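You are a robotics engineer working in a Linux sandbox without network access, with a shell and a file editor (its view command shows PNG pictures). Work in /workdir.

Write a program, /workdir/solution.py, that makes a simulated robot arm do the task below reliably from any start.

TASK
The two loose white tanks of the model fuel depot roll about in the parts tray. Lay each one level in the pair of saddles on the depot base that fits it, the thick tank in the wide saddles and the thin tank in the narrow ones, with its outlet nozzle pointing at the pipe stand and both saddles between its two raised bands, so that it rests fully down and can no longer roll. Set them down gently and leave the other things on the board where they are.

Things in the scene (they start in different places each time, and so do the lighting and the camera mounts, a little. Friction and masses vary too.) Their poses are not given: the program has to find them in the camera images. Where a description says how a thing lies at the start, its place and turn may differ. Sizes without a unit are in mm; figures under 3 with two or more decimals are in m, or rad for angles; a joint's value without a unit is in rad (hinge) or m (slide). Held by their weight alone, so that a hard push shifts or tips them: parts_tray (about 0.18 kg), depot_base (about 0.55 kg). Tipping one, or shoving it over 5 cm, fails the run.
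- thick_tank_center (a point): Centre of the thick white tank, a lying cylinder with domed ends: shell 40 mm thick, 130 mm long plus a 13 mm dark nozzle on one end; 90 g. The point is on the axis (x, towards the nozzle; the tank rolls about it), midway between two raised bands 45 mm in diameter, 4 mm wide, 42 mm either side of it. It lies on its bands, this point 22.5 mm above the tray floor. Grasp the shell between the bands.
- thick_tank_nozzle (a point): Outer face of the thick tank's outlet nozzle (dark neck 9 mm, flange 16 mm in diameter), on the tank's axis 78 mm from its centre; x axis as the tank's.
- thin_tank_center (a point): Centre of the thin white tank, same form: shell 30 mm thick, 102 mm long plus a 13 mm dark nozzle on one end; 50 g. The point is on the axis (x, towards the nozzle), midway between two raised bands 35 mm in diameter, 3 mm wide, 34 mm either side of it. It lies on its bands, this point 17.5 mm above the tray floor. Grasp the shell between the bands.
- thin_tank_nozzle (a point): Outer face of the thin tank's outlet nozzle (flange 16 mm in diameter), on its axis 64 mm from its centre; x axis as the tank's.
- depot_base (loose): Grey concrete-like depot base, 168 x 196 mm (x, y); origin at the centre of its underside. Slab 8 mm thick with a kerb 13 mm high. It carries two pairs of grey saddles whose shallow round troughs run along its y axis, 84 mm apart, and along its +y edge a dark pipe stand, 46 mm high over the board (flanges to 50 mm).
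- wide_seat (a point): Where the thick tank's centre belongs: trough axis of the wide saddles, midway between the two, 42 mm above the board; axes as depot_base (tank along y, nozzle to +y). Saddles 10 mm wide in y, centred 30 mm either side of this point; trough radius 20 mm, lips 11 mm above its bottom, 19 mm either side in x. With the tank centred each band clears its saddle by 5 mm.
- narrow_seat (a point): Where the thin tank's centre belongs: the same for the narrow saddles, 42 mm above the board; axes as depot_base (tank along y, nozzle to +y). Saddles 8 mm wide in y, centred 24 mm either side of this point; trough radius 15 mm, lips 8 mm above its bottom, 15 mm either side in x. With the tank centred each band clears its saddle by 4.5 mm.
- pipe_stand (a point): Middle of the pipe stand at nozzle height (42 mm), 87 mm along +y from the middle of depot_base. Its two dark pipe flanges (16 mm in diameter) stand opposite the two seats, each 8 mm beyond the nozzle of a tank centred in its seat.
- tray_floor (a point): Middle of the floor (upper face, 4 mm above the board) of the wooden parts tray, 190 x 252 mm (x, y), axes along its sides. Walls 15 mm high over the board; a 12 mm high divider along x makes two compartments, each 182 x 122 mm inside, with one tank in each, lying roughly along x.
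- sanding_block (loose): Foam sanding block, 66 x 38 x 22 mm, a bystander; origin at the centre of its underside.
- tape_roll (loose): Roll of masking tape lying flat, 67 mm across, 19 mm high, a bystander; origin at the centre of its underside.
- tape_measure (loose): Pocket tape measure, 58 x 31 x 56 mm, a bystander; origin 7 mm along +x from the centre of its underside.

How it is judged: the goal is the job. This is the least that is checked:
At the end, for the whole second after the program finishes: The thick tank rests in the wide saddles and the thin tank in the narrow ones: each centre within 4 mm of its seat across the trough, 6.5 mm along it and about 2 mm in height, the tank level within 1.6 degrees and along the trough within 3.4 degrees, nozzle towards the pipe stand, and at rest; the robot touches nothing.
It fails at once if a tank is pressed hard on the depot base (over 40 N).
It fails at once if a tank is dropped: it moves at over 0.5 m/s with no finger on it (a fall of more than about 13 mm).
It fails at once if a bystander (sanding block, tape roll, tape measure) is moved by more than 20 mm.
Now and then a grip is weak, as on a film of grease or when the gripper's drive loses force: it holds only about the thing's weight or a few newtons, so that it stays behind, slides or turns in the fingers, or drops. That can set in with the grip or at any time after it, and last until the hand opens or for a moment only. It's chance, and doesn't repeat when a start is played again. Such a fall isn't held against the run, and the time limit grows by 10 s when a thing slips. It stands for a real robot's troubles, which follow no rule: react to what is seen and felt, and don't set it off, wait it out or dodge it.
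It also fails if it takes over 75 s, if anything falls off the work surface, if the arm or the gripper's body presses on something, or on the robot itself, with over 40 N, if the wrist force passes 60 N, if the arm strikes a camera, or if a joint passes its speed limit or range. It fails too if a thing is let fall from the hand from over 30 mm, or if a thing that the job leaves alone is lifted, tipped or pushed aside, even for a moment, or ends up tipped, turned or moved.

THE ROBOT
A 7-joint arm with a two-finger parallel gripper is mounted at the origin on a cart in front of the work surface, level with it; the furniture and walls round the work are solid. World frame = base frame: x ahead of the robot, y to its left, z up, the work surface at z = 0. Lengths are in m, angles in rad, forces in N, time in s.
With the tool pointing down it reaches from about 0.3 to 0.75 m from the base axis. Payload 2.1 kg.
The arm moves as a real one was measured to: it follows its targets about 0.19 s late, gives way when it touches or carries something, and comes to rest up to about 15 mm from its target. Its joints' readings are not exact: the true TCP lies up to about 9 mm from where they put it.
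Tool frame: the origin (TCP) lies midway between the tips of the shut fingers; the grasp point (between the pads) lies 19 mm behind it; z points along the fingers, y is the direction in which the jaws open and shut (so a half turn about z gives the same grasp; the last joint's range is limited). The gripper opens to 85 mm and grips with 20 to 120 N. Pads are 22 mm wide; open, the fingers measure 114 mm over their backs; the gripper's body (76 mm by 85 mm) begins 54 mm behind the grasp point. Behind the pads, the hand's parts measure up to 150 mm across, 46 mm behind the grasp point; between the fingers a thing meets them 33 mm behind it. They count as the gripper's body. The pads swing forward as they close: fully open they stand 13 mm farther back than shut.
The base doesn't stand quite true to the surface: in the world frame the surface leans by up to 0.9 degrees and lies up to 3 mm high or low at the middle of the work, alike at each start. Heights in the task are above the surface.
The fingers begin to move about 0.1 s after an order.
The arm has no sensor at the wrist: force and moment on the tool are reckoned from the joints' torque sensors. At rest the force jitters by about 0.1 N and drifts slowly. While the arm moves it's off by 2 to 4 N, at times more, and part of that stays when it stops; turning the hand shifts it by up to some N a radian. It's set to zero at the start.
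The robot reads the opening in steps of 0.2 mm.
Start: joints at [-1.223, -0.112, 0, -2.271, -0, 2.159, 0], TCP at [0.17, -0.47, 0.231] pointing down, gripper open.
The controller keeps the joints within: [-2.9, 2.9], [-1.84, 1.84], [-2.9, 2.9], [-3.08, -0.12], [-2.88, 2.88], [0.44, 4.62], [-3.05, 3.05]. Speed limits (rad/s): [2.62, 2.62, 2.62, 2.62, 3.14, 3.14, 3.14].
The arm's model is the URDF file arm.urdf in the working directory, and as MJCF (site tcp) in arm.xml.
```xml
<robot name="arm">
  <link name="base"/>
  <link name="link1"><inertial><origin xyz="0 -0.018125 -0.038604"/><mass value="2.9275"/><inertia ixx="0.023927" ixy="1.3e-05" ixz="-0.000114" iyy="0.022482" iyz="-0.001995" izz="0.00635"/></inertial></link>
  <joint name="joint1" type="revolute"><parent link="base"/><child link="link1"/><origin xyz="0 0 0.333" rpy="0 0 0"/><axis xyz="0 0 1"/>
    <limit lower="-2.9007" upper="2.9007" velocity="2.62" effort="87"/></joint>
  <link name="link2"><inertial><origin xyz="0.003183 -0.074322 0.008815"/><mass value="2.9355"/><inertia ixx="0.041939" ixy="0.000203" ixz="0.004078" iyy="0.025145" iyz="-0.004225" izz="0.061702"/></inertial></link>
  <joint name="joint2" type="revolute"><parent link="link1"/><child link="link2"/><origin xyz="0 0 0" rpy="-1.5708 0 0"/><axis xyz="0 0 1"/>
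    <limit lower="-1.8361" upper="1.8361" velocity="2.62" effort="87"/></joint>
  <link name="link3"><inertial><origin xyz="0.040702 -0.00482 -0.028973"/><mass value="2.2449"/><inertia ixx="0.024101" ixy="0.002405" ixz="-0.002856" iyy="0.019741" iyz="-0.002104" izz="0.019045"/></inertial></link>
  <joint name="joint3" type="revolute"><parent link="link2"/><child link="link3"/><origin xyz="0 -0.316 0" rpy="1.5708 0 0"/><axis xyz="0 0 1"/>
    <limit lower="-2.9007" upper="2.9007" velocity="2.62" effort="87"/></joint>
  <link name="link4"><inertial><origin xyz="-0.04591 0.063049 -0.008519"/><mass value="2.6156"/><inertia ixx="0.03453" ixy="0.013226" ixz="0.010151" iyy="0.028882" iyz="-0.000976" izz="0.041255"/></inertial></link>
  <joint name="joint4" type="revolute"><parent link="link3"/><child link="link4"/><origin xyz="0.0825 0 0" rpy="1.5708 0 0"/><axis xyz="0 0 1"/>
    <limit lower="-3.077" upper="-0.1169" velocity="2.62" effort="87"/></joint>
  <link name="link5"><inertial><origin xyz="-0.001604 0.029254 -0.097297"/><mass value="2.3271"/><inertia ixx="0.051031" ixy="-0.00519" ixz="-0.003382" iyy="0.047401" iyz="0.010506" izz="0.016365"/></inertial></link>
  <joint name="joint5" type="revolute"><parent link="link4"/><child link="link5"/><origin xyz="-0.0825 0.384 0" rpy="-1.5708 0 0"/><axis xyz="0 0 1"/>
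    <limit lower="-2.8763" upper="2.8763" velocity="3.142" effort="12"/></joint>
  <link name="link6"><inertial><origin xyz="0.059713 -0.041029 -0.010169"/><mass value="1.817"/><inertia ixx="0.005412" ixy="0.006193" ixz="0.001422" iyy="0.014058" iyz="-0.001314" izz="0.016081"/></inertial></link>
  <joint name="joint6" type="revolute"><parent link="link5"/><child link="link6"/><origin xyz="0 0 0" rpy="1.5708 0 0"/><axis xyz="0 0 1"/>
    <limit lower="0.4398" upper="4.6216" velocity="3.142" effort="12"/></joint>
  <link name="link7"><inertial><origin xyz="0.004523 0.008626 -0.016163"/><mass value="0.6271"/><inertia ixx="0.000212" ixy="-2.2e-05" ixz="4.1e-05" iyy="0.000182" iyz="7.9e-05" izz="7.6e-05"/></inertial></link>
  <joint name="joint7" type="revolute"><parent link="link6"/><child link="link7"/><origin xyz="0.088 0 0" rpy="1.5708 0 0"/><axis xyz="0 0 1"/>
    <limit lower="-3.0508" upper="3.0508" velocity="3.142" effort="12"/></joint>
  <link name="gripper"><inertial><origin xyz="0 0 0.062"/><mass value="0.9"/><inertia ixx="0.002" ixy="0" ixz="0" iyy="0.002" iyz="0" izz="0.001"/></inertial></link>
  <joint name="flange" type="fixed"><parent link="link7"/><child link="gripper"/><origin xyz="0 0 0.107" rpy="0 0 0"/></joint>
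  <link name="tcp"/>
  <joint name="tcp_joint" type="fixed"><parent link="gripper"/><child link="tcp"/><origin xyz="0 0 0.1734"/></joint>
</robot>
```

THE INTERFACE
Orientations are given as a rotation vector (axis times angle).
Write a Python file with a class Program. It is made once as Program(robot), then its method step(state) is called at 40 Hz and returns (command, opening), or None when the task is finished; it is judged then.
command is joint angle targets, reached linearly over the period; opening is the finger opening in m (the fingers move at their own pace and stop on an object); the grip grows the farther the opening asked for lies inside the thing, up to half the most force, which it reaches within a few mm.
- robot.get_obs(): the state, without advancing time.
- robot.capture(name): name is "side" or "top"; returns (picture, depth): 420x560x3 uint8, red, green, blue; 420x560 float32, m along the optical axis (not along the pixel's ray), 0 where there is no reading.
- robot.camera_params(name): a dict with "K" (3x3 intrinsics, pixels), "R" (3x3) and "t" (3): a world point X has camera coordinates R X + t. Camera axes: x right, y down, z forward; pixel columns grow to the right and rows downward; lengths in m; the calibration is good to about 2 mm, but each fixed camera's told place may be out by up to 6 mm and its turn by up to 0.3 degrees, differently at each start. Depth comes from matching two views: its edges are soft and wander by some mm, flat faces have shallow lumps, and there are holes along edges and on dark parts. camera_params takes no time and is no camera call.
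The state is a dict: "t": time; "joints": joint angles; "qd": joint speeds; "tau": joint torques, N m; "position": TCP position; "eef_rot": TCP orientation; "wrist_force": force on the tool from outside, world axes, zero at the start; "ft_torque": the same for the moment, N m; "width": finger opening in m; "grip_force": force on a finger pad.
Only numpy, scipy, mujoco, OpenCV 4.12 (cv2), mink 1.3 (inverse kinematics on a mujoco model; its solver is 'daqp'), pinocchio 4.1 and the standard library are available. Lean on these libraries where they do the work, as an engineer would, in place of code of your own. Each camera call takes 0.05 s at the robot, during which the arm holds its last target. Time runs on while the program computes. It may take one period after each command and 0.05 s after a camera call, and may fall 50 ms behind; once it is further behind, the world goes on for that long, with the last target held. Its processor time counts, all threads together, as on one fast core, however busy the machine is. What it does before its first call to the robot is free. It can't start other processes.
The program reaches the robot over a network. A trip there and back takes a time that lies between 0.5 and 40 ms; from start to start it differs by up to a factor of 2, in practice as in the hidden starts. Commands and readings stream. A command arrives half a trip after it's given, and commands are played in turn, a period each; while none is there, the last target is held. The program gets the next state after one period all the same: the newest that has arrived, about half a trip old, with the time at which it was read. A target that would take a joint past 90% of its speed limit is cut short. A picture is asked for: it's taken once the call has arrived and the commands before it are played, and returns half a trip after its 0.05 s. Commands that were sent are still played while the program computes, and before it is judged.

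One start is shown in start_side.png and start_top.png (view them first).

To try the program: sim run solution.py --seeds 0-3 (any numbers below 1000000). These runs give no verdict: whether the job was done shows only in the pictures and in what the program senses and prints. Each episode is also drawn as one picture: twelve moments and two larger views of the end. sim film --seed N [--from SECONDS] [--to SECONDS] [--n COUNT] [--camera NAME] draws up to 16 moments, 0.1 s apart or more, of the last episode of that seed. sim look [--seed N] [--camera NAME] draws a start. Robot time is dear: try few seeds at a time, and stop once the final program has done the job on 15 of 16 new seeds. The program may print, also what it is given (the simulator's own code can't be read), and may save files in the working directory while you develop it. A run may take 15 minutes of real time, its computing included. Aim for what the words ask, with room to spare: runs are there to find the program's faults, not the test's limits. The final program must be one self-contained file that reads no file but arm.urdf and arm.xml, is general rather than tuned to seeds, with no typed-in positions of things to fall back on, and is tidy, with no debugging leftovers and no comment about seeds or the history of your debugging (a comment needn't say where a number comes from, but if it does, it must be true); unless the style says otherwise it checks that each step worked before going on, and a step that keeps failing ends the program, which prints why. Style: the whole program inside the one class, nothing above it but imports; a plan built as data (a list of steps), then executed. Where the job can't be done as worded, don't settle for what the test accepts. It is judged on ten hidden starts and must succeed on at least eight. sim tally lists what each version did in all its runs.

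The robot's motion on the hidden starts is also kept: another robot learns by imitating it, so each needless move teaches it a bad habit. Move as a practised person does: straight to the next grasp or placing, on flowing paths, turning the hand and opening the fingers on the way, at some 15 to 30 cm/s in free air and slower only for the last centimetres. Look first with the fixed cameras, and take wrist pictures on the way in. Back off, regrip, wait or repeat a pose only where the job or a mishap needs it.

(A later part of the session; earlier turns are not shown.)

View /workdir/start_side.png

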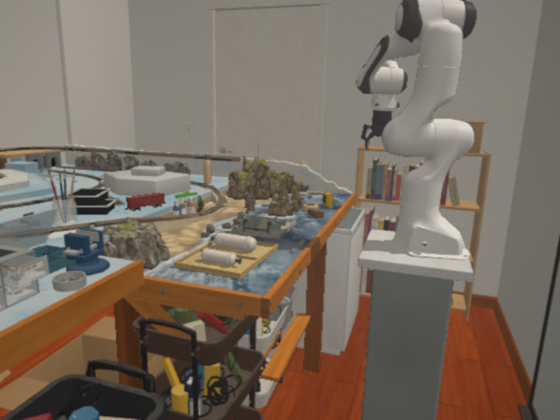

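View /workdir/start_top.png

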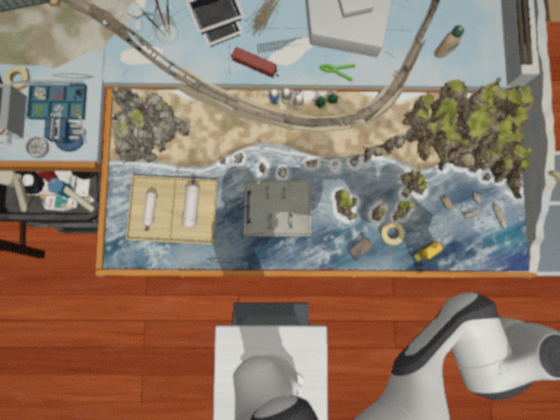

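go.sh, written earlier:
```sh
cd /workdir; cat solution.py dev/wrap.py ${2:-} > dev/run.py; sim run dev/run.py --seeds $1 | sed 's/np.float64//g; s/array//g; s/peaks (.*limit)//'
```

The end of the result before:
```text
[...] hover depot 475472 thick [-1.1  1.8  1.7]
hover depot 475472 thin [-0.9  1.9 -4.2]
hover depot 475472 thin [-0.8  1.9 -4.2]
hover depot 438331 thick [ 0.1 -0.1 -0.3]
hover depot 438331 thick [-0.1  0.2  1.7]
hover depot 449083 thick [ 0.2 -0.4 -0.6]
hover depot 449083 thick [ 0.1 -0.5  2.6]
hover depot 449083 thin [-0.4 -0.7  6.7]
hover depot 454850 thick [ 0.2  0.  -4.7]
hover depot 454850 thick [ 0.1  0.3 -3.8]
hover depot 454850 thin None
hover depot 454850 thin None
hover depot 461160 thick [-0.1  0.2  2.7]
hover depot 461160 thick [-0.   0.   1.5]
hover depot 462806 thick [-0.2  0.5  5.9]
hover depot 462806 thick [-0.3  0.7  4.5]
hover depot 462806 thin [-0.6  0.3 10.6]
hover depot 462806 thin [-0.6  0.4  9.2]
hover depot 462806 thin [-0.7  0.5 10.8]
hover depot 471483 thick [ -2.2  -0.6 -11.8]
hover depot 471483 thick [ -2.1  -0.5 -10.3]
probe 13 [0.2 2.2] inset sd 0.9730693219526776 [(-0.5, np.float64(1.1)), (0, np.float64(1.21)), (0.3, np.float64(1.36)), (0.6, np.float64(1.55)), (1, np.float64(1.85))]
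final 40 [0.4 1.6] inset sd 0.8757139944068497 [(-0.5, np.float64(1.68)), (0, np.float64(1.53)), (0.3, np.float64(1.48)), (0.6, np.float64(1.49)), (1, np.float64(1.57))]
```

```bash
cd /workdir && cat -n solution.py | sed -n 1,330p
```

```bash
cd /workdir && cat -n solution.py | sed -n 331,900p; cat dev/go.sh dev/wrap.py dev/mis.py
```

```text
     1	"""Lay the two tanks of the model fuel depot in their saddles."""
     2	import cv2
     3	import mink
     4	import mujoco
     5	import numpy as np
     6	from scipy.optimize import least_squares
     7	from scipy.spatial.transform import Rotation
     8	
     9	
    10	class Program:
    11	    """Things are located in the frame of the top camera ("seen" points). `offset` takes a seen
    12	    point to the arm's readings; it is refined from pictures on the way to each grasp and seat.
    13	
    14	    A hand pose is [x, y, z, yaw, tilt]: the TCP, the heading of the tool's x axis, and the
    15	    hand's lean about its jaw axis. Motion is a sum of overlapping smooth strokes in these five.
    16	    """
    17	
    18	    PLAN = [("survey",), ("pick", "thick"), ("place", "thick"),
    19	            ("pick", "thin"), ("place", "thin"), ("inspect",)]
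    20	    MAX_TRIES = 5
    21	
    22	    # Shell radius and half length, band radius, seat in the depot's frame,
    23	    # saddle distance, and how far off centre along the trough a seated tank may appear.
    24	    TANKS = {
    25	        "thick": dict(radius=.020, half=.065, band=.0225, seat=(-.042, -.008), saddle_at=.030, play=.0040),
    26	        "thin": dict(radius=.015, half=.051, band=.0175, seat=(.042, .006), saddle_at=.024, play=.0036),
    27	    }
    28	    # How far off its seat a centred tank appears on average: shading shifts the edges in the picture.
    29	    SEAT_TRIM = np.array([.0008, .0007])
    30	    DEPOT_HALF = np.array([.084, .098])
    31	    SEAT_HEIGHT, KERB_HEIGHT, SLAB, TRAY_FLOOR = .042, .013, .008, .004
    32	
    33	    PICTURE_AGE = .05
    34	    # Colour coordinates in which a change of hue counts for more than one of brightness.
    35	    HUE_FIRST = np.float32([[1 / 24, 1 / 24, 1 / 24], [1 / 8, 0, -1 / 8], [1 / 12, -1 / 6, 1 / 12]]).T
    36	
    37	    PERIOD, SPEED, TURN_RATE = .025, .29, 1.2
    38	    VIEW_ANGLE, MAX_LEAN, MAX_INWARD_LEAN, MAX_DIP = np.radians([25, 27, 12, 35])
    39	    UP = np.array([0., 0., 1.])
    40	
    41	    # The arm's servo, as identified from logged motion.
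    42	    JOINT_STIFFNESS = np.array([40., 30., 50., 25., 35., 25., 10.])
    43	    JOINT_DAMPING = np.array([5.6, 7.6, 6., 5.8, 3.7, 2.6, 1.3])
    44	    TOOL_STIFFNESS = np.repeat([410., 14.5], 3)
    45	    TOOL_DAMPING = np.repeat([38., 1.9], 3)
    46	    FRICTION = np.array([.70, 1.13, .63, .82, .92, .60, .38])
    47	    TORQUE_BIAS = np.array([0., -1.5, 0., .35, 0., .1, -.06])
    48	    DELAY = .09
    49	    MAX_JOINT_SPEED = np.array([2.1, 2.1, 2.1, 2.1, 2.6, 2.6, 2.6])
    50	    GAIN, INTEGRAL, CATCH, CREEP, SHARE = .7, 1.5, 4., .015, .95
    51	
    52	    def __init__(self, robot):
    53	        self.robot = robot
    54	        self.model = mujoco.MjModel.from_xml_path("arm.xml")
    55	        self.data = mujoco.MjData(self.model)
    56	        self.ik = mink.Configuration(self.model)
    57	        self.tcp_task = mink.FrameTask("tcp", "site", position_cost=1., orientation_cost=.3)
    58	        self.elbow_task = mink.PostureTask(self.model, cost=[0, 0, 1e-2, 0, 0, 0, 0])
    59	        self.elbow_task.set_target(np.zeros(7))
    60	        self.limits = [mink.ConfigurationLimit(self.model, min_distance_from_limits=.06)]
    61	        self.cameras = {name: robot.camera_params(name) for name in ("top", "side")}
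    62	
    63	        self.state = robot.get_obs()
    64	        self.ik.update(self.state["joints"])
    65	        self.origin, self.strokes, self.clock = self.hand_pose(self.state), [], 0.
    66	        self.track = [(self.state["t"] - self.PERIOD, self.ik.q)]
    67	        self.path = [self.ik.q] * 3
    68	        self.bias, self.command = self.TORQUE_BIAS.copy(), self.ik.q
    69	        self.opening = .085
    70	        self.script = self.execute(list(self.PLAN))
    71	
    72	    def step(self, state):
    73	        self.state = state
    74	        if next(self.script, "finished") == "finished":
    75	            return None
    76	        return self.servo(), self.opening
    77	
    78	    # ------------------------------------------------------------------ motion
    79	
    80	    @staticmethod
    81	    def wrap(angle):
    82	        return (angle + np.pi) % (2 * np.pi) - np.pi
    83	
    84	    @staticmethod
    85	    def axes(yaw, tilt=0.):
    86	        return Rotation.from_euler("ZY", [yaw, tilt]).as_matrix()
    87	
    88	    def tool_axes(self, yaw, tilt):
    89	        return self.axes(yaw, tilt) * [1, -1, -1]
    90	
    91	    @staticmethod
    92	    def hand_pose(state):
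    93	        tool = Rotation.from_rotvec(state["eef_rot"]).as_matrix()
    94	        return np.r_[state["position"], np.arctan2(tool[0, 1], -tool[1, 1]), -np.arcsin(tool[2, 0])]
    95	
    96	    def reference(self, time):
    97	        """Hand pose at a time on the motion clock. A stroke's speed has cosine ramps."""
    98	        pose = self.origin.copy()
    99	        for start, duration, ramp, change in self.strokes:
   100	            t = min(max(time - start, 0.), duration)
   101	            rise, fall = min(t, ramp), max(t - duration + ramp, 0.)
   102	            eased = lambda u: (u - ramp / np.pi * np.sin(np.pi * u / ramp)) / 2
   103	            pose += change * (eased(rise) + t - rise - eased(fall)) / (duration - ramp)
   104	        return pose
   105	
   106	    def goal(self):
   107	        return self.reference(np.inf)
   108	
   109	    def stroke(self, change, start=None, speed=SPEED, ramp=.45):
   110	        """Add a stroke and return the time at which it ends."""
   111	        change = np.r_[change, np.zeros(5 - len(change))]
   112	        start = self.clock if start is None else max(start, self.clock)
   113	        cruise = max(np.linalg.norm(change[:3]) / speed, np.abs(change[3:]).max() / self.TURN_RATE)
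   114	        duration = max(cruise, ramp) + ramp
   115	        self.strokes.append((start, duration, ramp, change))
   116	        return start + duration
   117	
   118	    def joints_for(self, pose):
   119	        self.tcp_task.set_target(mink.SE3.from_rotation_and_translation(
   120	            mink.SO3.from_matrix(self.tool_axes(*pose[3:])), pose[:3]))
   121	        for _ in range(2):
   122	            self.ik.integrate_inplace(mink.solve_ik(
   123	                self.ik, [self.tcp_task, self.elbow_task], 1., "daqp", 1e-5, limits=self.limits), 1.)
   124	        return self.ik.q
   125	
   126	    def servo(self):
   127	        """Joint targets that make the lagging, sticky arm follow the reference."""
   128	        now, joints = self.state["t"], self.state["joints"]
   129	        for _ in range(int(np.clip(round((now - self.track[-1][0]) / self.PERIOD), 1, 4))):
   130	            self.clock += self.PERIOD
   131	            self.path = self.path[-2:] + [self.joints_for(self.reference(self.clock))]
   132	        before, wanted, after = self.path
   133	        speed = (after - before) / (2 * self.PERIOD)
   134	        acceleration = np.clip((after - 2 * wanted + before) / self.PERIOD ** 2, -4., 4.)
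   135	        self.track = self.track[-12:] + [(now, wanted)]
   136	        times, path = map(np.array, zip(*self.track))
   137	        error = np.array([np.interp(now - self.DELAY, times, q) for q in path.T]) - joints
   138	
   139	        self.data.qpos[:] = joints
   140	        mujoco.mj_forward(self.model, self.data)
   141	        jacobian, inertial = np.zeros((6, 7)), np.zeros(7)
   142	        mujoco.mj_jacBody(self.model, self.data, jacobian[:3], jacobian[3:], self.model.body("gripper").id)
   143	        mujoco.mj_mulM(self.model, self.data, inertial, acceleration)
   144	        stiffness = np.diag(self.JOINT_STIFFNESS) + jacobian.T * self.TOOL_STIFFNESS @ jacobian
   145	        damping = np.diag(self.JOINT_DAMPING) + jacobian.T * self.TOOL_DAMPING @ jacobian
   146	        error = np.clip(error, -.02, .02)
   147	        self.bias += self.INTEGRAL * self.PERIOD * stiffness @ np.clip(error, -.004, .004)
   148	        self.bias = np.clip(self.bias, self.TORQUE_BIAS - self.FRICTION, self.TORQUE_BIAS + self.FRICTION)
   149	        friction = self.SHARE * self.FRICTION * np.tanh((speed + self.CATCH * error) / self.CREEP)
   150	        torque = inertial + damping @ speed + friction + self.bias
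   151	        command = wanted + self.GAIN * error + np.linalg.solve(stiffness, torque)
   152	        low, high = self.model.jnt_range.T
   153	        reach = self.MAX_JOINT_SPEED * self.PERIOD
   154	        self.command = np.clip(np.clip(command, self.command - reach, self.command + reach), low + .02, high - .02)
   155	        return self.command
   156	
   157	    # ------------------------------------------------------------------ pictures
   158	
   159	    def project(self, points, camera="top"):
   160	        c = self.cameras[camera]
   161	        pixels = (points @ c["R"].T + c["t"]) @ c["K"].T
   162	        return pixels[..., :2] / pixels[..., 2:] + c.get("shift", 0.)
   163	
   164	    def eye(self, camera="top"):
   165	        return -self.cameras[camera]["R"].T @ self.cameras[camera]["t"]
   166	
   167	    @staticmethod
   168	    def sample(image, pixels, method=cv2.INTER_LINEAR):
   169	        return cv2.remap(image, pixels.astype(np.float32), None, method, borderMode=cv2.BORDER_REPLICATE)
   170	
   171	    def cloud(self, depth):
   172	        c = self.cameras["top"]
   173	        rows, columns = np.indices(depth.shape)
   174	        rays = np.dstack([columns, rows, np.ones(depth.shape)]) @ np.linalg.inv(c["K"]).T @ c["R"]
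   175	        return self.eye() + rays * depth[..., None]
   176	
   177	    def above_board(self, xy, height):
   178	        xy = np.asarray(xy)
   179	        return np.concatenate([xy, (xy @ self.board[:2] + self.board[2] + height)[..., None]], -1)
   180	
   181	    def fit_board(self, depth):
   182	        """The board's plane, z = a x + b y + c, and each pixel's rise per unit of depth."""
   183	        cloud = self.cloud(depth)
   184	        near = (cloud[..., 0] > .3) & (np.hypot(cloud[..., 0], cloud[..., 1]) < .75)
   185	        points = cloud[near & (np.abs(cloud[..., 2]) < .03)][::3]
   186	        design, flat = np.c_[points[:, :2], np.ones(len(points))], np.ones(len(points), bool)
   187	        for _ in range(8):
   188	            self.board = np.linalg.lstsq(design[flat], points[flat, 2], rcond=None)[0]
   189	            flat = np.abs(points[:, 2] - design @ self.board + .002) < .0065
   190	        normal = np.r_[-self.board[:2], 1.]
   191	        self.eye_height = self.eye() @ normal - self.board[2]
   192	        self.rise = ((self.cloud(np.ones_like(depth)) - self.eye()) @ normal).astype(np.float32)
   193	
   194	    def heights(self, depth):
   195	        """Height over the board in each pixel of the top camera; holes are filled from around."""
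   196	        valid = (depth > 0).astype(np.float32)
   197	        height = (np.float32(self.eye_height) + self.rise * depth) * valid
   198	        around = cv2.blur(height, (5, 5)) / np.maximum(cv2.blur(valid, (5, 5)), 1e-3)
   199	        return np.where(depth > 0, height, around)
   200	
   201	    def look_down(self):
   202	        image, depth = self.robot.capture("top")
   203	        return image.astype(np.float32), self.heights(depth)
   204	
   205	    def plan_view(self, step, height):
   206	        """A grid over the board within reach: its xy, and its pixels in the top camera."""
   207	        xy = np.stack(np.meshgrid(np.arange(.25, .76, step), np.arange(-.6, .6, step), indexing="ij"), -1)
   208	        return xy, self.project(self.above_board(xy, height))
   209	
   210	    # ------------------------------------------------------------------ finding the depot
   211	
   212	    def find_depot(self, image, height):
   213	        """Match the pattern of dark pipe stand and saddles on a plain slab: (x, y, yaw) or None."""
   214	        xy, pixels = self.plan_view(.005, .025)
   215	        grey = self.sample(cv2.GaussianBlur(image.mean(2), (0, 0), 1.), pixels)
   216	        level = self.sample(height, pixels)
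   217	        low = cv2.blur(((level > 0) & (level < .05)).astype(np.float32), (29, 29)) > .85
   218	        grid = np.stack(np.meshgrid(*[np.arange(-24, 25) * .005] * 2, indexing="ij"), -1)
   219	        best = (.55, None)
   220	        for yaw in np.radians(np.arange(0, 180, 6)):
   221	            x, y = np.moveaxis(grid @ self.axes(yaw)[:2, :2], -1, 0)
   222	            inside = ((np.abs(x) < .076) & (np.abs(y) < .094)).astype(np.float32)
   223	            dark = np.exp(-((y - .085) / .007) ** 2) * (np.abs(x) < .05)
   224	            for tank in self.TANKS.values():
   225	                along = np.abs(y - tank["seat"][1]) - tank["saddle_at"]
   226	                dark += .35 * np.exp(-(along / .007) ** 2) * (np.abs(x - tank["seat"][0]) < tank["radius"])
   227	            pattern = inside * (np.average(dark, weights=inside) - dark)
   228	            pattern = (pattern / np.linalg.norm(pattern)).astype(np.float32)
   229	            spread = cv2.filter2D(grey ** 2, -1, inside) - cv2.filter2D(grey, -1, inside) ** 2 / inside.sum()
   230	            scale = low / np.sqrt(np.maximum(spread, 0) + 9 * inside.sum())
   231	            for turn, kernel in ((0., pattern), (np.pi, cv2.flip(pattern, -1))):
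   232	                match = cv2.filter2D(grey, -1, kernel) * scale
   233	                if match.max() > best[0]:
   234	                    best = (match.max(), np.r_[xy.reshape(-1, 2)[match.argmax()], yaw + turn])
   235	        return None if best[1] is None else self.fit_depot(image, height, best[1])
   236	
   237	    def fit_depot(self, image, height, pose):
   238	        """Refine the depot's pose on the change of hue along its outline, which shadows leave alone."""
   239	        pose, outward = pose.copy(), np.linspace(-.012, .012, 49)
   240	        for _ in range(3):
   241	            rows = []
   242	            for axis, sign in ((0, 1), (0, -1), (1, 1), (1, -1)):
   243	                frame = self.axes(pose[2])[:2, :2]
   244	                normal, tangent = sign * frame[:, axis], frame[:, 1 - axis]
   245	                middle = pose[:2] + normal * self.DEPOT_HALF[axis]
   246	                level = 0. if (self.eye()[:2] - middle) @ normal > 0 else self.KERB_HEIGHT
   247	                along = np.linspace(-1, 1, 48) * (self.DEPOT_HALF[1 - axis] - .008)
   248	                xy = middle + along[:, None, None] * tangent + outward[:, None] * normal
   249	                pixels = self.project(self.above_board(xy, level))
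   250	                profiles = self.sample(image, pixels).reshape(6, 8, -1, 3).mean(1) + 1
   251	                hidden = self.sample(height, pixels).reshape(6, -1).max(1) > .1
   252	                for profile, lever in zip(profiles[~hidden], along.reshape(6, 8).mean(1)[~hidden]):
   253	                    slab = profile[:8].mean(0) / np.linalg.norm(profile[:8].mean(0))
   254	                    hue = profile / (profile @ slab)[:, None] - slab
   255	                    beyond = hue[-14:-6].mean(0)
   256	                    change = hue @ beyond / (np.linalg.norm(beyond) + 1e-9)
   257	                    slope = np.gradient(cv2.GaussianBlur(change[None], (0, 0), 2)[0])
   258	                    peak = 6 + slope[6:-6].argmax()
   259	                    mass = np.maximum(slope - slope[peak] / 2, 0) * (np.abs(outward - outward[peak]) < .005)
   260	                    turning = lever * (normal[1] * tangent[0] - normal[0] * tangent[1])
   261	                    rows.append(np.clip(slope[peak] / .004, 0, 1)
   262	                                * np.r_[normal, turning, 1., mass @ outward / (mass.sum() + 1e-9)])
   263	            if len(rows) < 11:
   264	                return None
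   265	            rows = np.array(rows)
   266	            pose += least_squares(lambda x: rows[:, :4] @ x - rows[:, 4], np.zeros(4), loss="soft_l1",
   267	                                  f_scale=.0005, x_scale=.001).x[:3]
   268	        return pose
   269	
   270	    def seat(self, name):
   271	        """Centre and heading of a tank that lies in its saddles."""
   272	        xy = self.depot[:2] + self.axes(self.depot[2])[:2, :2] @ (self.TANKS[name]["seat"] + self.SEAT_TRIM)
   273	        return self.above_board(xy, self.SEAT_HEIGHT), self.wrap(self.depot[2] + np.pi / 2)
   274	
   275	    # ------------------------------------------------------------------ finding the tanks
   276	
   277	    def find_tank(self, name, image, height, ignore):
   278	        """Fit the tank to each colourless ridge of about its size outside the ignored pixels,
   279	        and return the best fit, or None."""
   280	        tank, step = self.TANKS[name], .004
   281	        xy, pixels = self.plan_view(step, .03)
   282	        colour, level = self.sample(image, pixels) + 1, self.sample(cv2.blur(height, (3, 3)), pixels)
   283	        ridge = cv2.morphologyEx(np.clip(level, 0., .1), cv2.MORPH_TOPHAT, np.ones((17, 17), np.uint8))
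   284	        pale = np.clip((colour.min(2) / colour.max(2) - .68) / .1, 0, 1) * np.clip(colour.mean(2) / 30 - 2, 0, 1)
   285	        evidence = np.clip(ridge / .012 - .6, 0, 1) * pale * (level < .1) * (1 - self.sample(np.float32(ignore), pixels))
   286	        grid = np.stack(np.meshgrid(*[np.arange(-21, 22) * step] * 2, indexing="ij"), -1)
   287	        yaws, matches = np.radians(np.arange(0, 180, 6)), []
   288	        for yaw in yaws:
   289	            along, across = np.moveaxis(np.abs(grid @ self.axes(yaw)[:2, :2]), -1, 0)
   290	            gap = np.hypot(np.maximum(along - tank["half"] + tank["radius"], 0), across) - tank["radius"]
   291	            core, ring = gap < 0, (gap > .005) & (gap < .016)
   292	            matches.append(cv2.filter2D(evidence, -1, core / core.sum() - .9 * ring / ring.sum()))
   293	        match, heading = np.max(matches, axis=0), yaws[np.argmax(matches, axis=0)]
   294	        fits = []
   295	        while match.max() > .4 and len(fits) < 3:
   296	            peak = np.unravel_index(match.argmax(), match.shape)
   297	            fits.append(self.measure_tank(name, image, height, xy[peak], heading[peak]))
   298	            match[np.linalg.norm(xy - xy[peak], axis=2) < .035] = 0
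   299	        self.dbg.append((name, [(round(f["edged"], 2), round(f["depth"], 2), round(f["strength"], 2)) for f in fits]))
   300	        best = max(fits, key=lambda fit: fit["edged"] + fit["depth"] + fit["strength"] / 2, default=None)
   301	        return best if best is not None and best["edged"] + best["depth"] > 1.3 and best["showing"] > .8 else None
   302	
   303	    def measure_tank(self, name, image, height, xy, yaw):
   304	        """The pose of a tank that lies about xy. Depth is coarse, so the tank is taken to lie level on
   305	        the tray, the slab or its saddles unless the depth says clearly otherwise."""
   306	        tank = self.TANKS[name]
   307	        fit = dict(centre=self.above_board(xy, .03), yaw=yaw, pitch=0.)
   308	        along = np.linspace(-.65, .65, 15) * tank["half"]
   309	        for _ in range(2):
   310	            xy, axis = fit["centre"][:2], self.axes(fit["yaw"], -fit["pitch"])[:, 0]
   311	            crest = self.project(fit["centre"] + tank["radius"] * self.UP + along[None, :, None] * axis)
   312	            slope, top = np.polyfit(along, self.sample(height, crest)[0], 1)
   313	            level = top - tank["radius"] + .002
   314	            x, y = (xy - self.depot[:2]) @ self.axes(self.depot[2])[:2, :2]
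   315	            if abs(x - tank["seat"][0]) < .006 and abs(y - tank["seat"][1]) < .03:
   316	                rest = self.SEAT_HEIGHT
   317	            else:
   318	                rest = tank["band"] + (self.SLAB if np.all(np.abs([x, y]) < self.DEPOT_HALF) else self.TRAY_FLOOR)
   319	            pitch = np.arcsin(np.clip(slope, -.8, .8)) if abs(slope) > .17 and level > rest + .004 else 0.
   320	            centre = self.above_board(xy, level if pitch or level > rest + .01 else rest)
   321	            fit = self.fit_tank(name, image, height, centre, fit["yaw"], pitch)
   322	        self.dbg.append(("measured", (fit["centre"] * 1000).round(1), round(fit["yaw"], 2), round(slope, 2), round((level - rest) * 1000)))
   323	        return fit
   324	
   325	    def cover(self, name, margin):
   326	        """The top camera's pixels over a tank where it was last found."""
   327	        found, mask = self.found[name], np.zeros(self.rise.shape, np.uint8)
   328	        points, normals = self.outline(name, found["centre"], found["yaw"], found["pitch"])
   329	        return cv2.fillPoly(mask, [np.int32(np.round(points + margin * normals))], 1) > 0
   330
```

```text
   331	    def outline(self, name, centre, yaw, pitch=0., camera="top"):
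   332	        """Pixels round a tank's shell as a camera sees it, and the outward direction at each."""
   333	        tank = self.TANKS[name]
   334	        turn, rise = (a.ravel() for a in np.meshgrid(np.linspace(0, 2 * np.pi, 48), np.linspace(0, np.pi / 2, 12)))
   335	        dome = np.c_[tank["half"] - .75 * tank["radius"] * (1 - np.sin(rise)),
   336	                     tank["radius"] * np.cos(rise) * np.cos(turn), tank["radius"] * np.cos(rise) * np.sin(turn)]
   337	        pixels = self.project(centre + np.r_[dome, -dome] @ self.axes(yaw, -pitch).T, camera)
   338	        hull = cv2.convexHull(pixels.astype(np.float32))[:, 0]
   339	        hull = np.r_[hull, hull[:1]]
   340	        way = np.r_[0, np.cumsum(np.linalg.norm(np.diff(hull, axis=0), axis=1))]
   341	        points = np.array([np.interp(np.arange(0, way[-1], .7), way, c) for c in hull.T]).T
   342	        normals = (np.roll(points, -1, 0) - np.roll(points, 1, 0))[:, ::-1] * [1, -1]
   343	        return points, normals / np.linalg.norm(normals, axis=1, keepdims=True)
   344	
   345	    @staticmethod
   346	    def search(score, start, *spans):
   347	        """The best of a grid of changes to `start`, and its score. `score` takes rows of candidates."""
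   348	        trials = start + np.stack(np.meshgrid(*spans), -1).reshape(-1, len(spans))
   349	        scores = score(trials)
   350	        return trials[scores.argmax()], scores.max()
   351	
   352	    def fit_tank(self, name, image, height, centre, yaw, pitch=0., held=False, reach=.008):
   353	        """Fit a tank to the top picture: roughly by depth, then by the edge round its white shell.
   354	
   355	        Of a held tank only the tail end shows, and its heading is known. Returns the pose, the
   356	        share of the outline along which an edge was found, and the length of outline in view.
   357	        """
   358	        tank, frame = self.TANKS[name], self.axes(yaw, -pitch)
   359	        points, normals = self.outline(name, centre, yaw, pitch)
   360	        middle = self.project(centre)
   361	        slope = (self.project(centre + 1e-3 * np.eye(3)[:2]) - middle) / 1e-3
   362	        axis = frame[:2, 0] @ slope
   363	        scale, axis = np.linalg.norm(slope[0]), axis / np.linalg.norm(axis)
   364	        if held:
   365	            tail = (points - middle) @ axis < -.012 * scale
   366	            points, normals = points[tail], normals[tail]
   367	        sweep = (points - middle)[:, ::-1] * [1, -1]
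   368	        top = centre[2] - self.above_board(centre[:2], 0.)[2] + tank["band"]
   369	        hidden = height > top + abs(np.sin(pitch)) * tank["half"] + .04
   370	        clear = 1 - cv2.dilate(hidden.astype(np.float32), np.ones((5, 5)))
   371	        raised = np.clip((height - np.float32(.005 + top / 2)) / .01, -1, 1) * clear
   372	        blue = np.log(image[..., 2] + 10)
   373	
   374	        def placed(trials):
   375	            """Outline pixels for rows of (x shift, y shift, turn, inset)."""
   376	            return (points + (trials[:, :2] @ slope)[:, None] + trials[:, 2, None, None] * sweep
   377	                    - trials[:, 3, None, None] * scale * normals)
   378	
   379	        def step_down(values, at, gap):
   380	            return self.sample(values, at - gap * normals) - self.sample(values, at + gap * normals)
   381	
   382	        def by_depth(trials):
   383	            at = placed(trials)
   384	            return (step_down(raised, at, 1.5) + step_down(raised, at, 3.)) @ weights / 4
   385	
   386	        def edges(trials):
   387	            at = placed(trials)
   388	            drop = step_down(blue, at, .4) / .08
   389	            return np.where(drop > 0, np.sqrt(np.abs(drop) + .1) - np.sqrt(.1), .1 * drop), self.sample(clear, at)
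   390	
   391	        def by_edges(trials):
   392	            strength, visible = edges(trials)
   393	            return (strength * visible) @ weights + .3 * by_depth(trials)
   394	
   395	        # The ends fix the tank along its axis, so they weigh more than the long sides.
   396	        weights = 1 + 2 * np.abs(normals @ axis)
   397	        weights /= weights.sum()
   398	        turns = np.zeros(1) if held else np.linspace(-1, 1, 5)
   399	        wide, near, fine = np.arange(-reach, reach + .001, .002), np.linspace(-1, 1, 9), np.linspace(-1, 1, 5)
   400	        rough = self.search(by_depth, np.zeros(4), wide, wide, [0.], [0.])[0]
   401	        best = self.search(by_edges, rough, .008 * near, .008 * near, .08 * turns, [.002])[0]
   402	        # Shading darkens the rim, so the edge shows a little inside the outline.
   403	        for size in (.002, .0006):
   404	            best = self.search(by_edges, best, size * fine, size * fine, 15 * size * turns, size * np.linspace(-1, 1, 5))[0]
   405	        strength, visible = (a[0] for a in edges(best[None]))
   406	        self.dbgim.append((image, placed(best[None] * [1, 1, 1, 0])[0], visible, strength))
   407	        return dict(centre=centre + np.r_[best[:2], 0.], yaw=self.wrap(yaw + best[2]), pitch=pitch, rough=(rough - best)[:2], inset=best[3],
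   408	                    depth=by_depth(best[None])[0], strength=(strength * visible) @ weights,
   409	                    edged=(weights * visible) @ (strength > .3) / (weights @ visible + 1e-9), showing=weights @ visible)
   410	
   411	    def point_nozzle(self, name, image, fit, expected=None):
   412	        """The fit, headed for the end at which a narrow dark nozzle shows; an expected heading breaks ties."""
   413	        spots = np.array([[[self.TANKS[name]["half"] + along, across, 0.] for along in (.006, .008, .010)]
   414	                          for across in (0., -.013, .013)])
   415	        options = []
   416	        for yaw, pitch in ((fit["yaw"], fit["pitch"]), (self.wrap(fit["yaw"] + np.pi), -fit["pitch"])):
   417	            pixels = self.project(fit["centre"] + spots @ self.axes(yaw, -pitch).T)
   418	            colour, *flanks = self.sample(image, pixels).mean(1)
   419	            evidence = np.log(np.mean(np.max(flanks, axis=1)) / colour.max()) - np.ptp(colour) / colour.max()
   420	            options.append((evidence + (0 if expected is None else .1 * np.cos(yaw - expected)), yaw, pitch))
   421	        self.dbg.append(("nozzle", np.round([o[0] for o in options], 2)))
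   422	        _, yaw, pitch = max(options)
   423	        return dict(fit, yaw=yaw, pitch=pitch)
   424	
   425	    # ------------------------------------------------------------------ the side camera
   426	
   427	    def best_shift(self, score, reach):
   428	        """The pixel shift, within a reach, with the highest score, and that score."""
   429	        wide, fine = np.arange(-reach, reach + .1), np.linspace(-1, 1, 11)
   430	        return self.search(score, self.search(score, np.zeros(2), wide, wide)[0], fine, fine)
   431	
   432	    def align_side_camera(self, image):
   433	        """Shift the side camera's projection so that it shows the tanks where the top camera does."""
   434	        outlines = [self.outline(name, fit["centre"], fit["yaw"], camera="side") for name, fit in self.found.items()]
   435	        points, normals = map(np.concatenate, zip(*outlines))
   436	        nozzles = [self.project(fit["centre"] + self.axes(fit["yaw"])[:, 0] * (self.TANKS[name]["half"] + .01), "side")
   437	                   for name, fit in self.found.items()]
   438	        colour, grey = image @ self.HUE_FIRST, cv2.GaussianBlur(image.mean(2), (0, 0), 1.)
   439	
   440	        def score(shifts):
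   441	            at = points + shifts[:, None]
   442	            edge = np.linalg.norm(self.sample(colour, at + .7 * normals) - self.sample(colour, at - .7 * normals), axis=2)
   443	            return np.sqrt(edge).mean(1) - self.sample(grey, nozzles + shifts[:, None]).mean(1) / 150
   444	
   445	        self.cameras["side"] = dict(self.cameras["side"], shift=self.best_shift(score, 9)[0])
   446	
   447	    def sight_fingers(self, image, pose, width):
   448	        """Refine the offset from where the two black fingertips show in the side picture."""
   449	        tool, tcp = self.tool_axes(*pose[3:]), pose[:3] - self.offset
   450	        corner = np.floor(self.project(tcp, "side")) - 40
   451	        tip = -self.pad_setback(width)
   452	        view = self.eye("side") - tcp
   453	        facing = view @ tool[:, 1] / np.linalg.norm(view)
   454	        if abs(facing) < .5:
   455	            return
   456	        near = np.sign(facing)
   457	        # The camera sees the narrow black back of the near finger and the black pad of the far one.
   458	        faces = ((.0065, near * (width / 2 + np.array([.006, .011])), tip - .002),
   459	                 (.011, -near * (width / 2 + np.array([0., .002])), tip))
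   460	
   461	        def outline(wider, longer, length):
   462	            canvas = np.zeros((320, 320), np.uint8)
   463	            for half, ys, end in faces:
   464	                box = np.array([[x, y, z] for x in (-half - wider, half + wider)
   465	                                for y in ys for z in (end + longer, end - length)])
   466	                pixels = (self.project(tcp + box @ tool.T, "side") - corner + .5) * 4 - .5
   467	                cv2.fillConvexPoly(canvas, cv2.convexHull(np.int32(np.round(pixels * 16))), 255, shift=4)
   468	            return cv2.resize(canvas, (80, 80), interpolation=cv2.INTER_AREA) / 255
   469	
   470	        shape = cv2.GaussianBlur(outline(0., 0., .04), (0, 0), .7)
   471	        weight = outline(.007, .008, .02) + 3 * outline(.001, .008, .007)
   472	        rows, columns = np.nonzero(weight > .5)
   473	        darkness = np.clip((120 - image.max(2)) / 70, 0, 1)
   474	
   475	        def score(shifts):
   476	            patch = self.sample(darkness, np.c_[columns, rows] + corner + shifts[:, None])
   477	            return 1 - np.average((patch - shape[rows, columns]) ** 2, axis=1, weights=weight[rows, columns])
   478	
   479	        shift, match = self.best_shift(score, 7)
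   480	        self.dbgside.append((image, corner + shift, shape))
   481	        self.dbg.append(("fingers", shift.round(1), round(float(match), 2)))
   482	        if match > .87:
   483	            slope = (self.project(tcp + 1e-3 * np.eye(3), "side") - self.project(tcp, "side")).T / 1e-3
   484	            self.update_offset(-slope, shift, .6)
   485	
   486	    @staticmethod
   487	    def pad_setback(width):
   488	        """How far the pads stand back from their shut position: they swing on 57 mm links."""
   489	        return .0567 - np.sqrt(.057 ** 2 - (width / 2 - .006) ** 2)
   490	
   491	    def update_offset(self, slope, surprise, noise):
   492	        """Kalman update of the offset from a measurement that changes with it at the given slope.
   493	        One that is beyond belief is passed over."""
   494	        weight = np.linalg.inv(slope @ self.doubt @ slope.T + noise ** 2 * np.eye(len(slope)))
   495	        if surprise @ weight @ surprise < 16:
   496	            gain = self.doubt @ slope.T @ weight
   497	            self.offset = self.offset + gain @ surprise
   498	            self.doubt = self.doubt - gain @ slope @ self.doubt
   499	        else:
   500	            self.dbg.append("GATED")
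   501	
   502	    # ------------------------------------------------------------------ moves shared by the steps
   503	
   504	    def until(self, time):
   505	        while self.clock < time:
   506	            yield
   507	
   508	    def halt(self):
   509	        """Give up the strokes and stay where the arm is."""
   510	        pose, wanted = self.hand_pose(self.state), self.reference(self.clock)
   511	        pose[3] = wanted[3] + self.wrap(pose[3] - wanted[3])
   512	        self.origin, self.strokes = pose, []
   513	        self.ik.update(self.state["joints"])
   514	        self.track = [(self.state["t"] - self.PERIOD, self.ik.q)]
   515	        self.path = [self.ik.q] * 3
   516	
   517	    def photograph(self, camera):
   518	        """A picture, its depth, and the hand's pose at the moment it was taken."""
   519	        before = self.state
   520	        image, depth = self.robot.capture(camera)
   521	        self.state = self.robot.get_obs()
   522	        pose = self.hand_pose(self.state)
   523	        share = self.PICTURE_AGE / max(self.state["t"] - before["t"], self.PICTURE_AGE)
   524	        return image.astype(np.float32), depth, pose + share * self.wrap(self.hand_pose(before) - pose)
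   525	
   526	    def tallest_between(self, a, b):
   527	        """Height of the tallest thing that hand or tank could meet on the way from a to b."""
   528	        xy, level = self.scenery[:, :2], self.scenery[:, 2]
   529	        along = np.clip((xy - a) @ (b - a) / max((b - a) @ (b - a), 1e-9), 0, 1)
   530	        near = np.linalg.norm(xy - a - along[:, None] * (b - a), axis=1) < .085
   531	        return np.max(level[near], initial=self.SEAT_HEIGHT + self.TANKS["thick"]["band"])
   532	
   533	    def travel(self, target, underhang):
   534	        """Rise, cross and come down to the target in one arc. Returns when the crossing starts and ends."""
   535	        here = self.goal()
   536	        cruise = max(self.tallest_between(here[:2], target[:2]) + underhang + .02, target[2])
   537	        change = target - here
   538	        if here[2] < cruise:
   539	            start = self.stroke(self.UP * (cruise - here[2]), ramp=.4) - .4
   540	            change[2] = 0.
   541	        else:
   542	            start = self.clock
   543	            change[2] = cruise - here[2]
   544	        end = self.stroke(change, start)
   545	        self.stroke(self.UP * (target[2] - cruise), max(end - .65, start + .4))
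   546	        return start, end
   547	
   548	    def withdraw(self, points):
   549	        """Move the hand the shortest way that gives the top camera a free view of some points."""
   550	        here, eye = self.goal(), self.eye()
   551	        rays = (points - eye) / np.linalg.norm(points - eye, axis=1, keepdims=True)
   552	        places = np.stack(np.meshgrid(np.arange(.15, .55, .02), np.arange(-.5, .5, .02), [.14]), -1).reshape(-1, 3)
   553	        places = places[np.abs(np.hypot(*places[:, :2].T) - .45) < .11]
   554	        for place in places[np.linalg.norm(places - here[:3], axis=1).argsort()]:
   555	            wrist = place + .3 * self.UP
   556	            elbow = np.r_[.2 * place[:2], .64]
   557	            # The forearm bulges to its left behind the wrist.
   558	            bulge = wrist + self.axes(np.arctan2(place[1], place[0])) @ [-.11, .07, .03]
   559	            arm = np.r_[np.linspace(place, wrist, 5), np.linspace(wrist, elbow, 6), [bulge]] - eye
   560	            if np.linalg.norm(np.cross(arm[:, None], rays), axis=2).min() > .1:
   561	                break
   562	        if np.linalg.norm(place - here[:3]) < .005:
   563	            return
< truncated lines 234-322 >
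...e):
   653	        tank, found = self.TANKS[name], self.found[name]
   654	        grasp, sense, seat_yaw = self.grasp_for(name)
   655	        grasp[:3] += self.offset
   656	        drop = .045
   657	        start, end = self.travel(grasp + np.r_[self.UP * drop, 0, 0], .01)
   658	        bottom = self.stroke(-self.UP * drop, end - .05, speed=.08, ramp=.35)
   659	        yield from self.until(start + .2)
   660	        self.opening = min(2 * tank["radius"] + .024 + 3 * np.sqrt(self.doubt[1, 1]), .085)
   661	        yield from self.until(end + .1)
   662	
   663	        image, _, pose = self.photograph("side")
   664	        assumed = self.offset
   665	        self.doubt = self.doubt + .002 ** 2 * np.eye(3)
   666	        self.sight_fingers(image, pose, self.state["width"])
   667	        self.stroke(self.offset - assumed, ramp=.28)
   668	        free = self.state["wrist_force"][2]
   669	        while self.clock < bottom:
   670	            yield
   671	            if self.state["wrist_force"][2] - free > 6:
   672	                short = self.state["position"][2] - self.goal()[2]
   673	                self.halt()
   674	                if short > .016:
   675	                    return name, "a finger came down on something"
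   676	                yield from self.until(self.stroke(.002 * self.UP, ramp=.12))
   677	                break
   678	
   679	        self.opening = 2 * tank["radius"] - .014
   680	        widths = []
   681	        while len(widths) < 10 or (widths[-3] - widths[-1] > .0005 and len(widths) < 60):
   682	            widths.append(self.state["width"])
   683	            yield
   684	        if abs(self.state["width"] - 2 * tank["radius"]) > .006:
   685	            return name, "the fingers did not close on the shell"
   686	        pose = self.hand_pose(self.state)
   687	        hold = (found["centre"] + self.offset - pose[:3]) @ self.tool_axes(*pose[3:]) * [1, 0, 1]
   688	        self.held = dict(hold=hold, sense=sense, yaw=seat_yaw, tilt=pose[4] + sense * found["pitch"], offset=self.offset,
   689	                         from_depot=np.linalg.norm(found["centre"][:2] - self.depot[:2]) < .16)
   690	        return None
   691	
   692	    def carry(self, name, time):
   693	        """Let the strokes run until a time; returns whether the tank is still in the hand."""
   694	        while self.state["width"] > 2 * self.TANKS[name]["radius"] - .008:
   695	            if self.clock >= time:
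   696	                return True
   697	            yield
   698	        tcp = self.state["position"] - self.offset
   699	        turned = self.wrap(self.hand_pose(self.state)[3] - self.held["yaw"])
   700	        self.found[name].update(centre=self.above_board(tcp[:2], .02), yaw=self.seat(name)[1] + turned)
   701	        velocity = (self.reference(self.clock + .01) - self.reference(self.clock)) / .01
   702	        # The second half of a stroke, which slows from the present speed to rest.
   703	        brake = (self.clock - .3, .6, .3, velocity * .3)
   704	        self.origin, self.strokes = self.reference(self.clock) - velocity * .15, [brake]
   705	        return False
   706	
   707	    def held_tank(self, pose):
   708	        """Where the tank in the hand should show: its centre, heading and pitch (nozzle up)."""
   709	        held = self.held
   710	        return (pose[:3] + self.tool_axes(*pose[3:]) @ held["hold"] - held["offset"],
   711	                self.wrap(pose[3] + np.pi * (held["sense"] < 0)), held["sense"] * (held["tilt"] - pose[4]))
   712	
   713	    def over_seat(self, name, height, dip=0.):
   714	        """The hand's pose that holds the tank at a height over its seat, its nozzle dipped by an angle."""
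   715	        held = self.held
   716	        seat, yaw = self.seat(name)
   717	        turn = (held["yaw"] + self.wrap(yaw + np.pi * (held["sense"] < 0) - held["yaw"]),
   718	                held["tilt"] + held["sense"] * dip)
   719	        centre = seat + held["offset"] + height * self.UP
   720	        return np.r_[centre - self.tool_axes(*turn) @ held["hold"], turn]
   721	
   722	    def sight_held(self, name, reach):
   723	        """How far from where it is thought to be the held tank shows (None if it is not made out),
   724	        and how much higher than it should its tail end stands."""
   725	        tank = self.TANKS[name]
   726	        image, depth, pose = self.photograph("top")
   727	        height = self.heights(depth)
   728	        if self.held["from_depot"]:
   729	            self.refit_depot(image, height)
   730	        centre, yaw, pitch = self.held_tank(pose)
   731	        fit = self.fit_tank(name, image, height, centre, yaw, pitch, held=True, reach=reach)
   732	        made_out = fit["edged"] > .6 and fit["depth"] > .3 and fit["showing"] > .6
   733	        along, across = np.meshgrid(np.linspace(-.9, -.4, 12) * tank["half"], np.linspace(-.015, .015, 9))
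   734	        crest = np.dstack([along, across, np.full(along.shape, tank["radius"])]) @ self.axes(yaw, -pitch).T + centre
   735	        crest[..., :2] += made_out * (fit["centre"] - centre)[:2] * .5
   736	        pixels, level = self.project(crest), crest[..., 2] - self.above_board(centre[:2], 0.)[2]
   737	        clear = self.sample(cv2.dilate(height, np.ones((5, 5))), pixels) < level + .07
   738	        raised = np.percentile((self.sample(height, pixels) - level)[clear], 90) if clear.sum() > 15 else 0.
   739	        self.dbg.append(("held", ((fit["centre"] - centre) * 1000).round(1), "seat", ((fit["centre"] - self.seat(name)[0]) @ self.axes(yaw) * 1000).round(1), round(fit["edged"], 2), round(fit["depth"], 2), round(fit["showing"], 2), "raised", round(raised * 1000)))
   740	        return fit["centre"] - centre if made_out else None, raised
   741	
   742	    def aim(self, name, error):
   743	        """Move the held tank by what it was seen to be off. Returns when that is done."""
   744	        self.held["offset"] = self.held["offset"] - error
   745	        change = self.over_seat(name, .01) - self.goal()
   746	        return self.stroke(change, ramp=.18 + 8 * np.linalg.norm(change[:3]))
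   747	
   748	    def lower(self, name, first, last):
   749	        """Bring the held tank over its seat, correct by sight, and sink until it touches. Returns
   750	        None if it slipped out; else how far short of the seat it stopped, and by what angle (tail up)
   751	        it seems to have turned in the fingers."""
   752	        tank, held = self.TANKS[name], self.held
   753	        # Where the grip leans too little to show the tail, the tank arrives nozzle down and levels out.
   754	        dip = self.viewing_lean(name) - held["sense"] * held["tilt"]
   755	        dip = np.clip(dip, 0, self.MAX_DIP) * (dip > .08)
   756	        sag = tank["half"] * np.sin(dip)
   757	        hover = self.over_seat(name, .04 + sag / 2, dip)
   758	        end = self.travel(hover, .014 + sag / 2)[1] if first else self.stroke(hover - self.goal())
   759	        low = self.stroke(self.over_seat(name, .01) - hover, end, speed=.05, ramp=.45)
   760	        if not (yield from self.carry(name, end + .1)):
   761	            return None
   762	        error, raised = self.sight_held(name, .028)
   763	        turned = np.arcsin(np.clip(raised / (.65 * tank["half"]), -.35, .7))
   764	        if abs(raised) > .014 and not last:
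   765	            self.halt()
   766	            return .04, turned
   767	        aimed = self.clock
   768	        if error is not None:
   769	            if first:
   770	                # An error in the offset shows directly, and again through where the tank was gripped.
   771	                slope = np.outer(self.axes(self.seat(name)[1])[:, 0], self.axes(self.found[name]["yaw"])[:, 0])
   772	                self.update_offset((slope - np.eye(3))[:2], error[:2], .003)
   773	            aimed = self.aim(name, error)
   774	        if not (yield from self.carry(name, end + .55)):
   775	            return None
   776	        if not dip:
   777	            again, _ = self.sight_held(name, .008 if error is not None else .028)
   778	            if again is not None:
   779	                aimed = max(aimed, self.aim(name, again if error is None else again / 2))
   780	
   781	        bottom = self.stroke(-.02 * self.UP, max(low - .35, aimed - .3), speed=.016, ramp=.25)
   782	        forces, short = [], 0.
   783	        while self.clock < bottom:
   784	            if not (yield from self.carry(name, self.clock + self.PERIOD / 2)):
   785	                return None
   786	            forces.append(self.state["wrist_force"][2])
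   787	            short = self.state["position"][2] - self.over_seat(name, 0.)[2]
   788	            if forces[-1] - np.percentile(forces, 30) > (2.5 if short < .007 else 4.):
   789	                break
   790	        self.dbg.append(("touch", round(short * 1000, 1), round(forces[-1] - np.percentile(forces, 30), 1), "noise", round(np.ptp(forces[:-3] or [0]), 1)))
   791	        self.halt()
   792	        return short, turned * (abs(raised) > .007)
   793	
   794	    def place(self, name):
   795	        """Lay the held tank down. One that will not sink home is let go where it rests, for `inspect`."""
   796	        held = self.held
   797	        for attempt in range(3):
   798	            outcome = yield from self.lower(name, first=attempt == 0, last=attempt == 2)
   799	            if outcome is None:
   800	                return name, "the tank slipped out of the fingers"
   801	            short, turned = outcome
   802	            if short < .011 or attempt == 2:
   803	                break
   804	            print(f"{self.state['t']:.1f} s, place {name}: the tank sits askew in the fingers")
   805	            held["tilt"] = held["sense"] * np.clip(held["sense"] * held["tilt"] - turned, -.25, .6)
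   806	        self.opening = 2 * self.TANKS[name]["radius"] + .018
   807	        self.found[name] = dict(zip(("centre", "yaw"), self.seat(name)), pitch=0.)
   808	        yield from self.until(self.clock + .2)
   809	        return None
   810	
   811	    def refit_depot(self, image, height):
   812	        depot = self.fit_depot(image, height, self.depot)
   813	        self.dbg.append(("depot moved", None if depot is None else ((depot - self.depot) * 1000).round(1)))
   814	        self.depot = self.depot if depot is None else depot
   815	
   816	    def inspect(self):
   817	        ends = [self.seat(name)[0] + self.axes(self.seat(name)[1])[:, 0] * along
   818	                for name in self.TANKS for along in (-.08, 0., .08)]
   819	        yield from self.withdraw(np.array(ends))
   820	        image, height = self.look_down()
   821	        self.refit_depot(image, height)
   822	        for name, tank in self.TANKS.items():
   823	            seat, yaw = self.seat(name)
   824	            fit = self.point_nozzle(name, image, self.fit_tank(name, image, height, seat, yaw, reach=.016), yaw)
   825	            along, across, _ = (fit["centre"] - seat) @ self.axes(yaw)
   826	            self.dbg.append((name, "along %.1f across %.1f yaw %.1f edged %.2f depth %.2f" % (along * 1e3, across * 1e3, np.degrees(self.wrap(fit["yaw"] - yaw)), fit["edged"], fit["depth"])))
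   827	            if (fit["edged"] < .6 or fit["depth"] < .3 or abs(along) > tank["play"] or abs(across) > .005
   828	                    or abs(self.wrap(fit["yaw"] - yaw)) > .055):
   829	                return name, f"the {name} tank is not down in its saddles"
   830	        return None
   831	
   832	    def locate(self, name):
   833	        """Find a tank again after a mishap, once it has come to rest."""
   834	        last, other = self.found[name], next(other for other in self.TANKS if other != name)
   835	        self.opening = max(self.opening, 2 * self.TANKS[name]["radius"] + .018)
   836	        yield from self.until(self.clock + .3 * (self.state["width"] < self.opening - .005))
   837	        ring = np.array([self.axes(turn)[:, 0] * [.6, 1, 0] for turn in np.linspace(0, 2 * np.pi, 9)])
   838	        for radius in (.07, .25):
   839	            yield from self.withdraw(last["centre"] + np.r_[[np.zeros(3)], radius * ring])
   840	            previous = None
   841	            for _ in range(10):
   842	                image, height = self.look_down()
   843	                self.refit_depot(image, height)
   844	                fit = self.find_tank(name, image, height, (height < self.empty + .008) | self.cover(other, 1))
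   845	                if fit is None:
   846	                    break
   847	                if previous is not None and np.linalg.norm((fit["centre"] - previous["centre"])[:2]) < .002:
   848	                    self.found[name] = self.point_nozzle(name, image, fit, last["yaw"])
   849	                    return None
   850	                previous = fit
   851	                yield
   852	        return name, "the tank is not to be seen at rest"
cd /workdir; cat solution.py dev/wrap.py ${2:-} > dev/run.py; sim run dev/run.py --seeds $1 | sed 's/np.float64//g; s/array//g; s/peaks (.*limit)//'

import pickle, time
class Spy:
    def __init__(s,r,pics): s.r=r; s.pics=pics; s.camera_params=r.camera_params; s.get_obs=r.get_obs
    def capture(s,n):
        a=s.r.get_obs(); x=s.r.capture(n)
        if len(s.pics)<24: s.pics.append((n,x,a,s.r.get_obs()))
        return x
class Program(Program):
    def __init__(s,robot):
        s.dbg=[];s.dbgim=[];s.dbgside=[];s.log=[];s.pics=[]
        super().__init__(Spy(robot,s.pics))
    def step(s,st):
        c=super().step(st)
        if s.dbg: print('%.1f'%s.state['t'],*s.dbg); s.dbg.clear()
        if c is None:
            i='%d'%(s.cameras['top']['t'][1]*1e6); print('id',i,'offset',(s.offset*1000).round(1),'depot',s.depot.round(3))
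            pickle.dump(dict(log=s.log,pics=s.pics,top_p=s.cameras['top'],side_p=s.cameras['side']),open(f'data/r{i}.pkl','wb'))
        else: s.log.append(dict(s.state,cmd=c[0],op=c[1],ref=s.reference(s.clock-.115),y=0))
        return c
class Program(Program):
    n=0
    def place(s,name):
        s.n+=1
        k=s.case=getattr(s,'case',None) or CASES[int(s.cameras['top']['t'][1]*1e6)]
        if (s.n,name)!=k[0]: return (yield from super().place(name))
        t=s.over_seat(name,.05); t[:2]+=s.axes(s.depot[2])[:2,:2]@k[1]; t[3]+=k[2]
        yield from s.until(s.travel(t,.014)[1]+.5); e=s.stroke(-s.UP*.09,speed=.03); F=[]
        while s.clock<e:
            yield
            F.append(s.state['wrist_force'][2])
            if F[-1]-np.percentile(F,30)>3: break
        s.halt(); s.found[name].update(centre=s.above_board((s.state['position']-s.offset)[:2],.02),yaw=s.seat(name)[1]+k[2]); s.opening=2*s.TANKS[name]['radius']+.012
        yield from s.until(s.clock+.4)
        return name,'STAGED'
CASES={471483:((1,'thick'),(.042,0),0.),438331:((2,'thin'),(0,-.075),1.2),452071:((1,'thick'),(.02,-.005),1.2),461160:((2,'thin'),(-.16,-.05),.6)}
```

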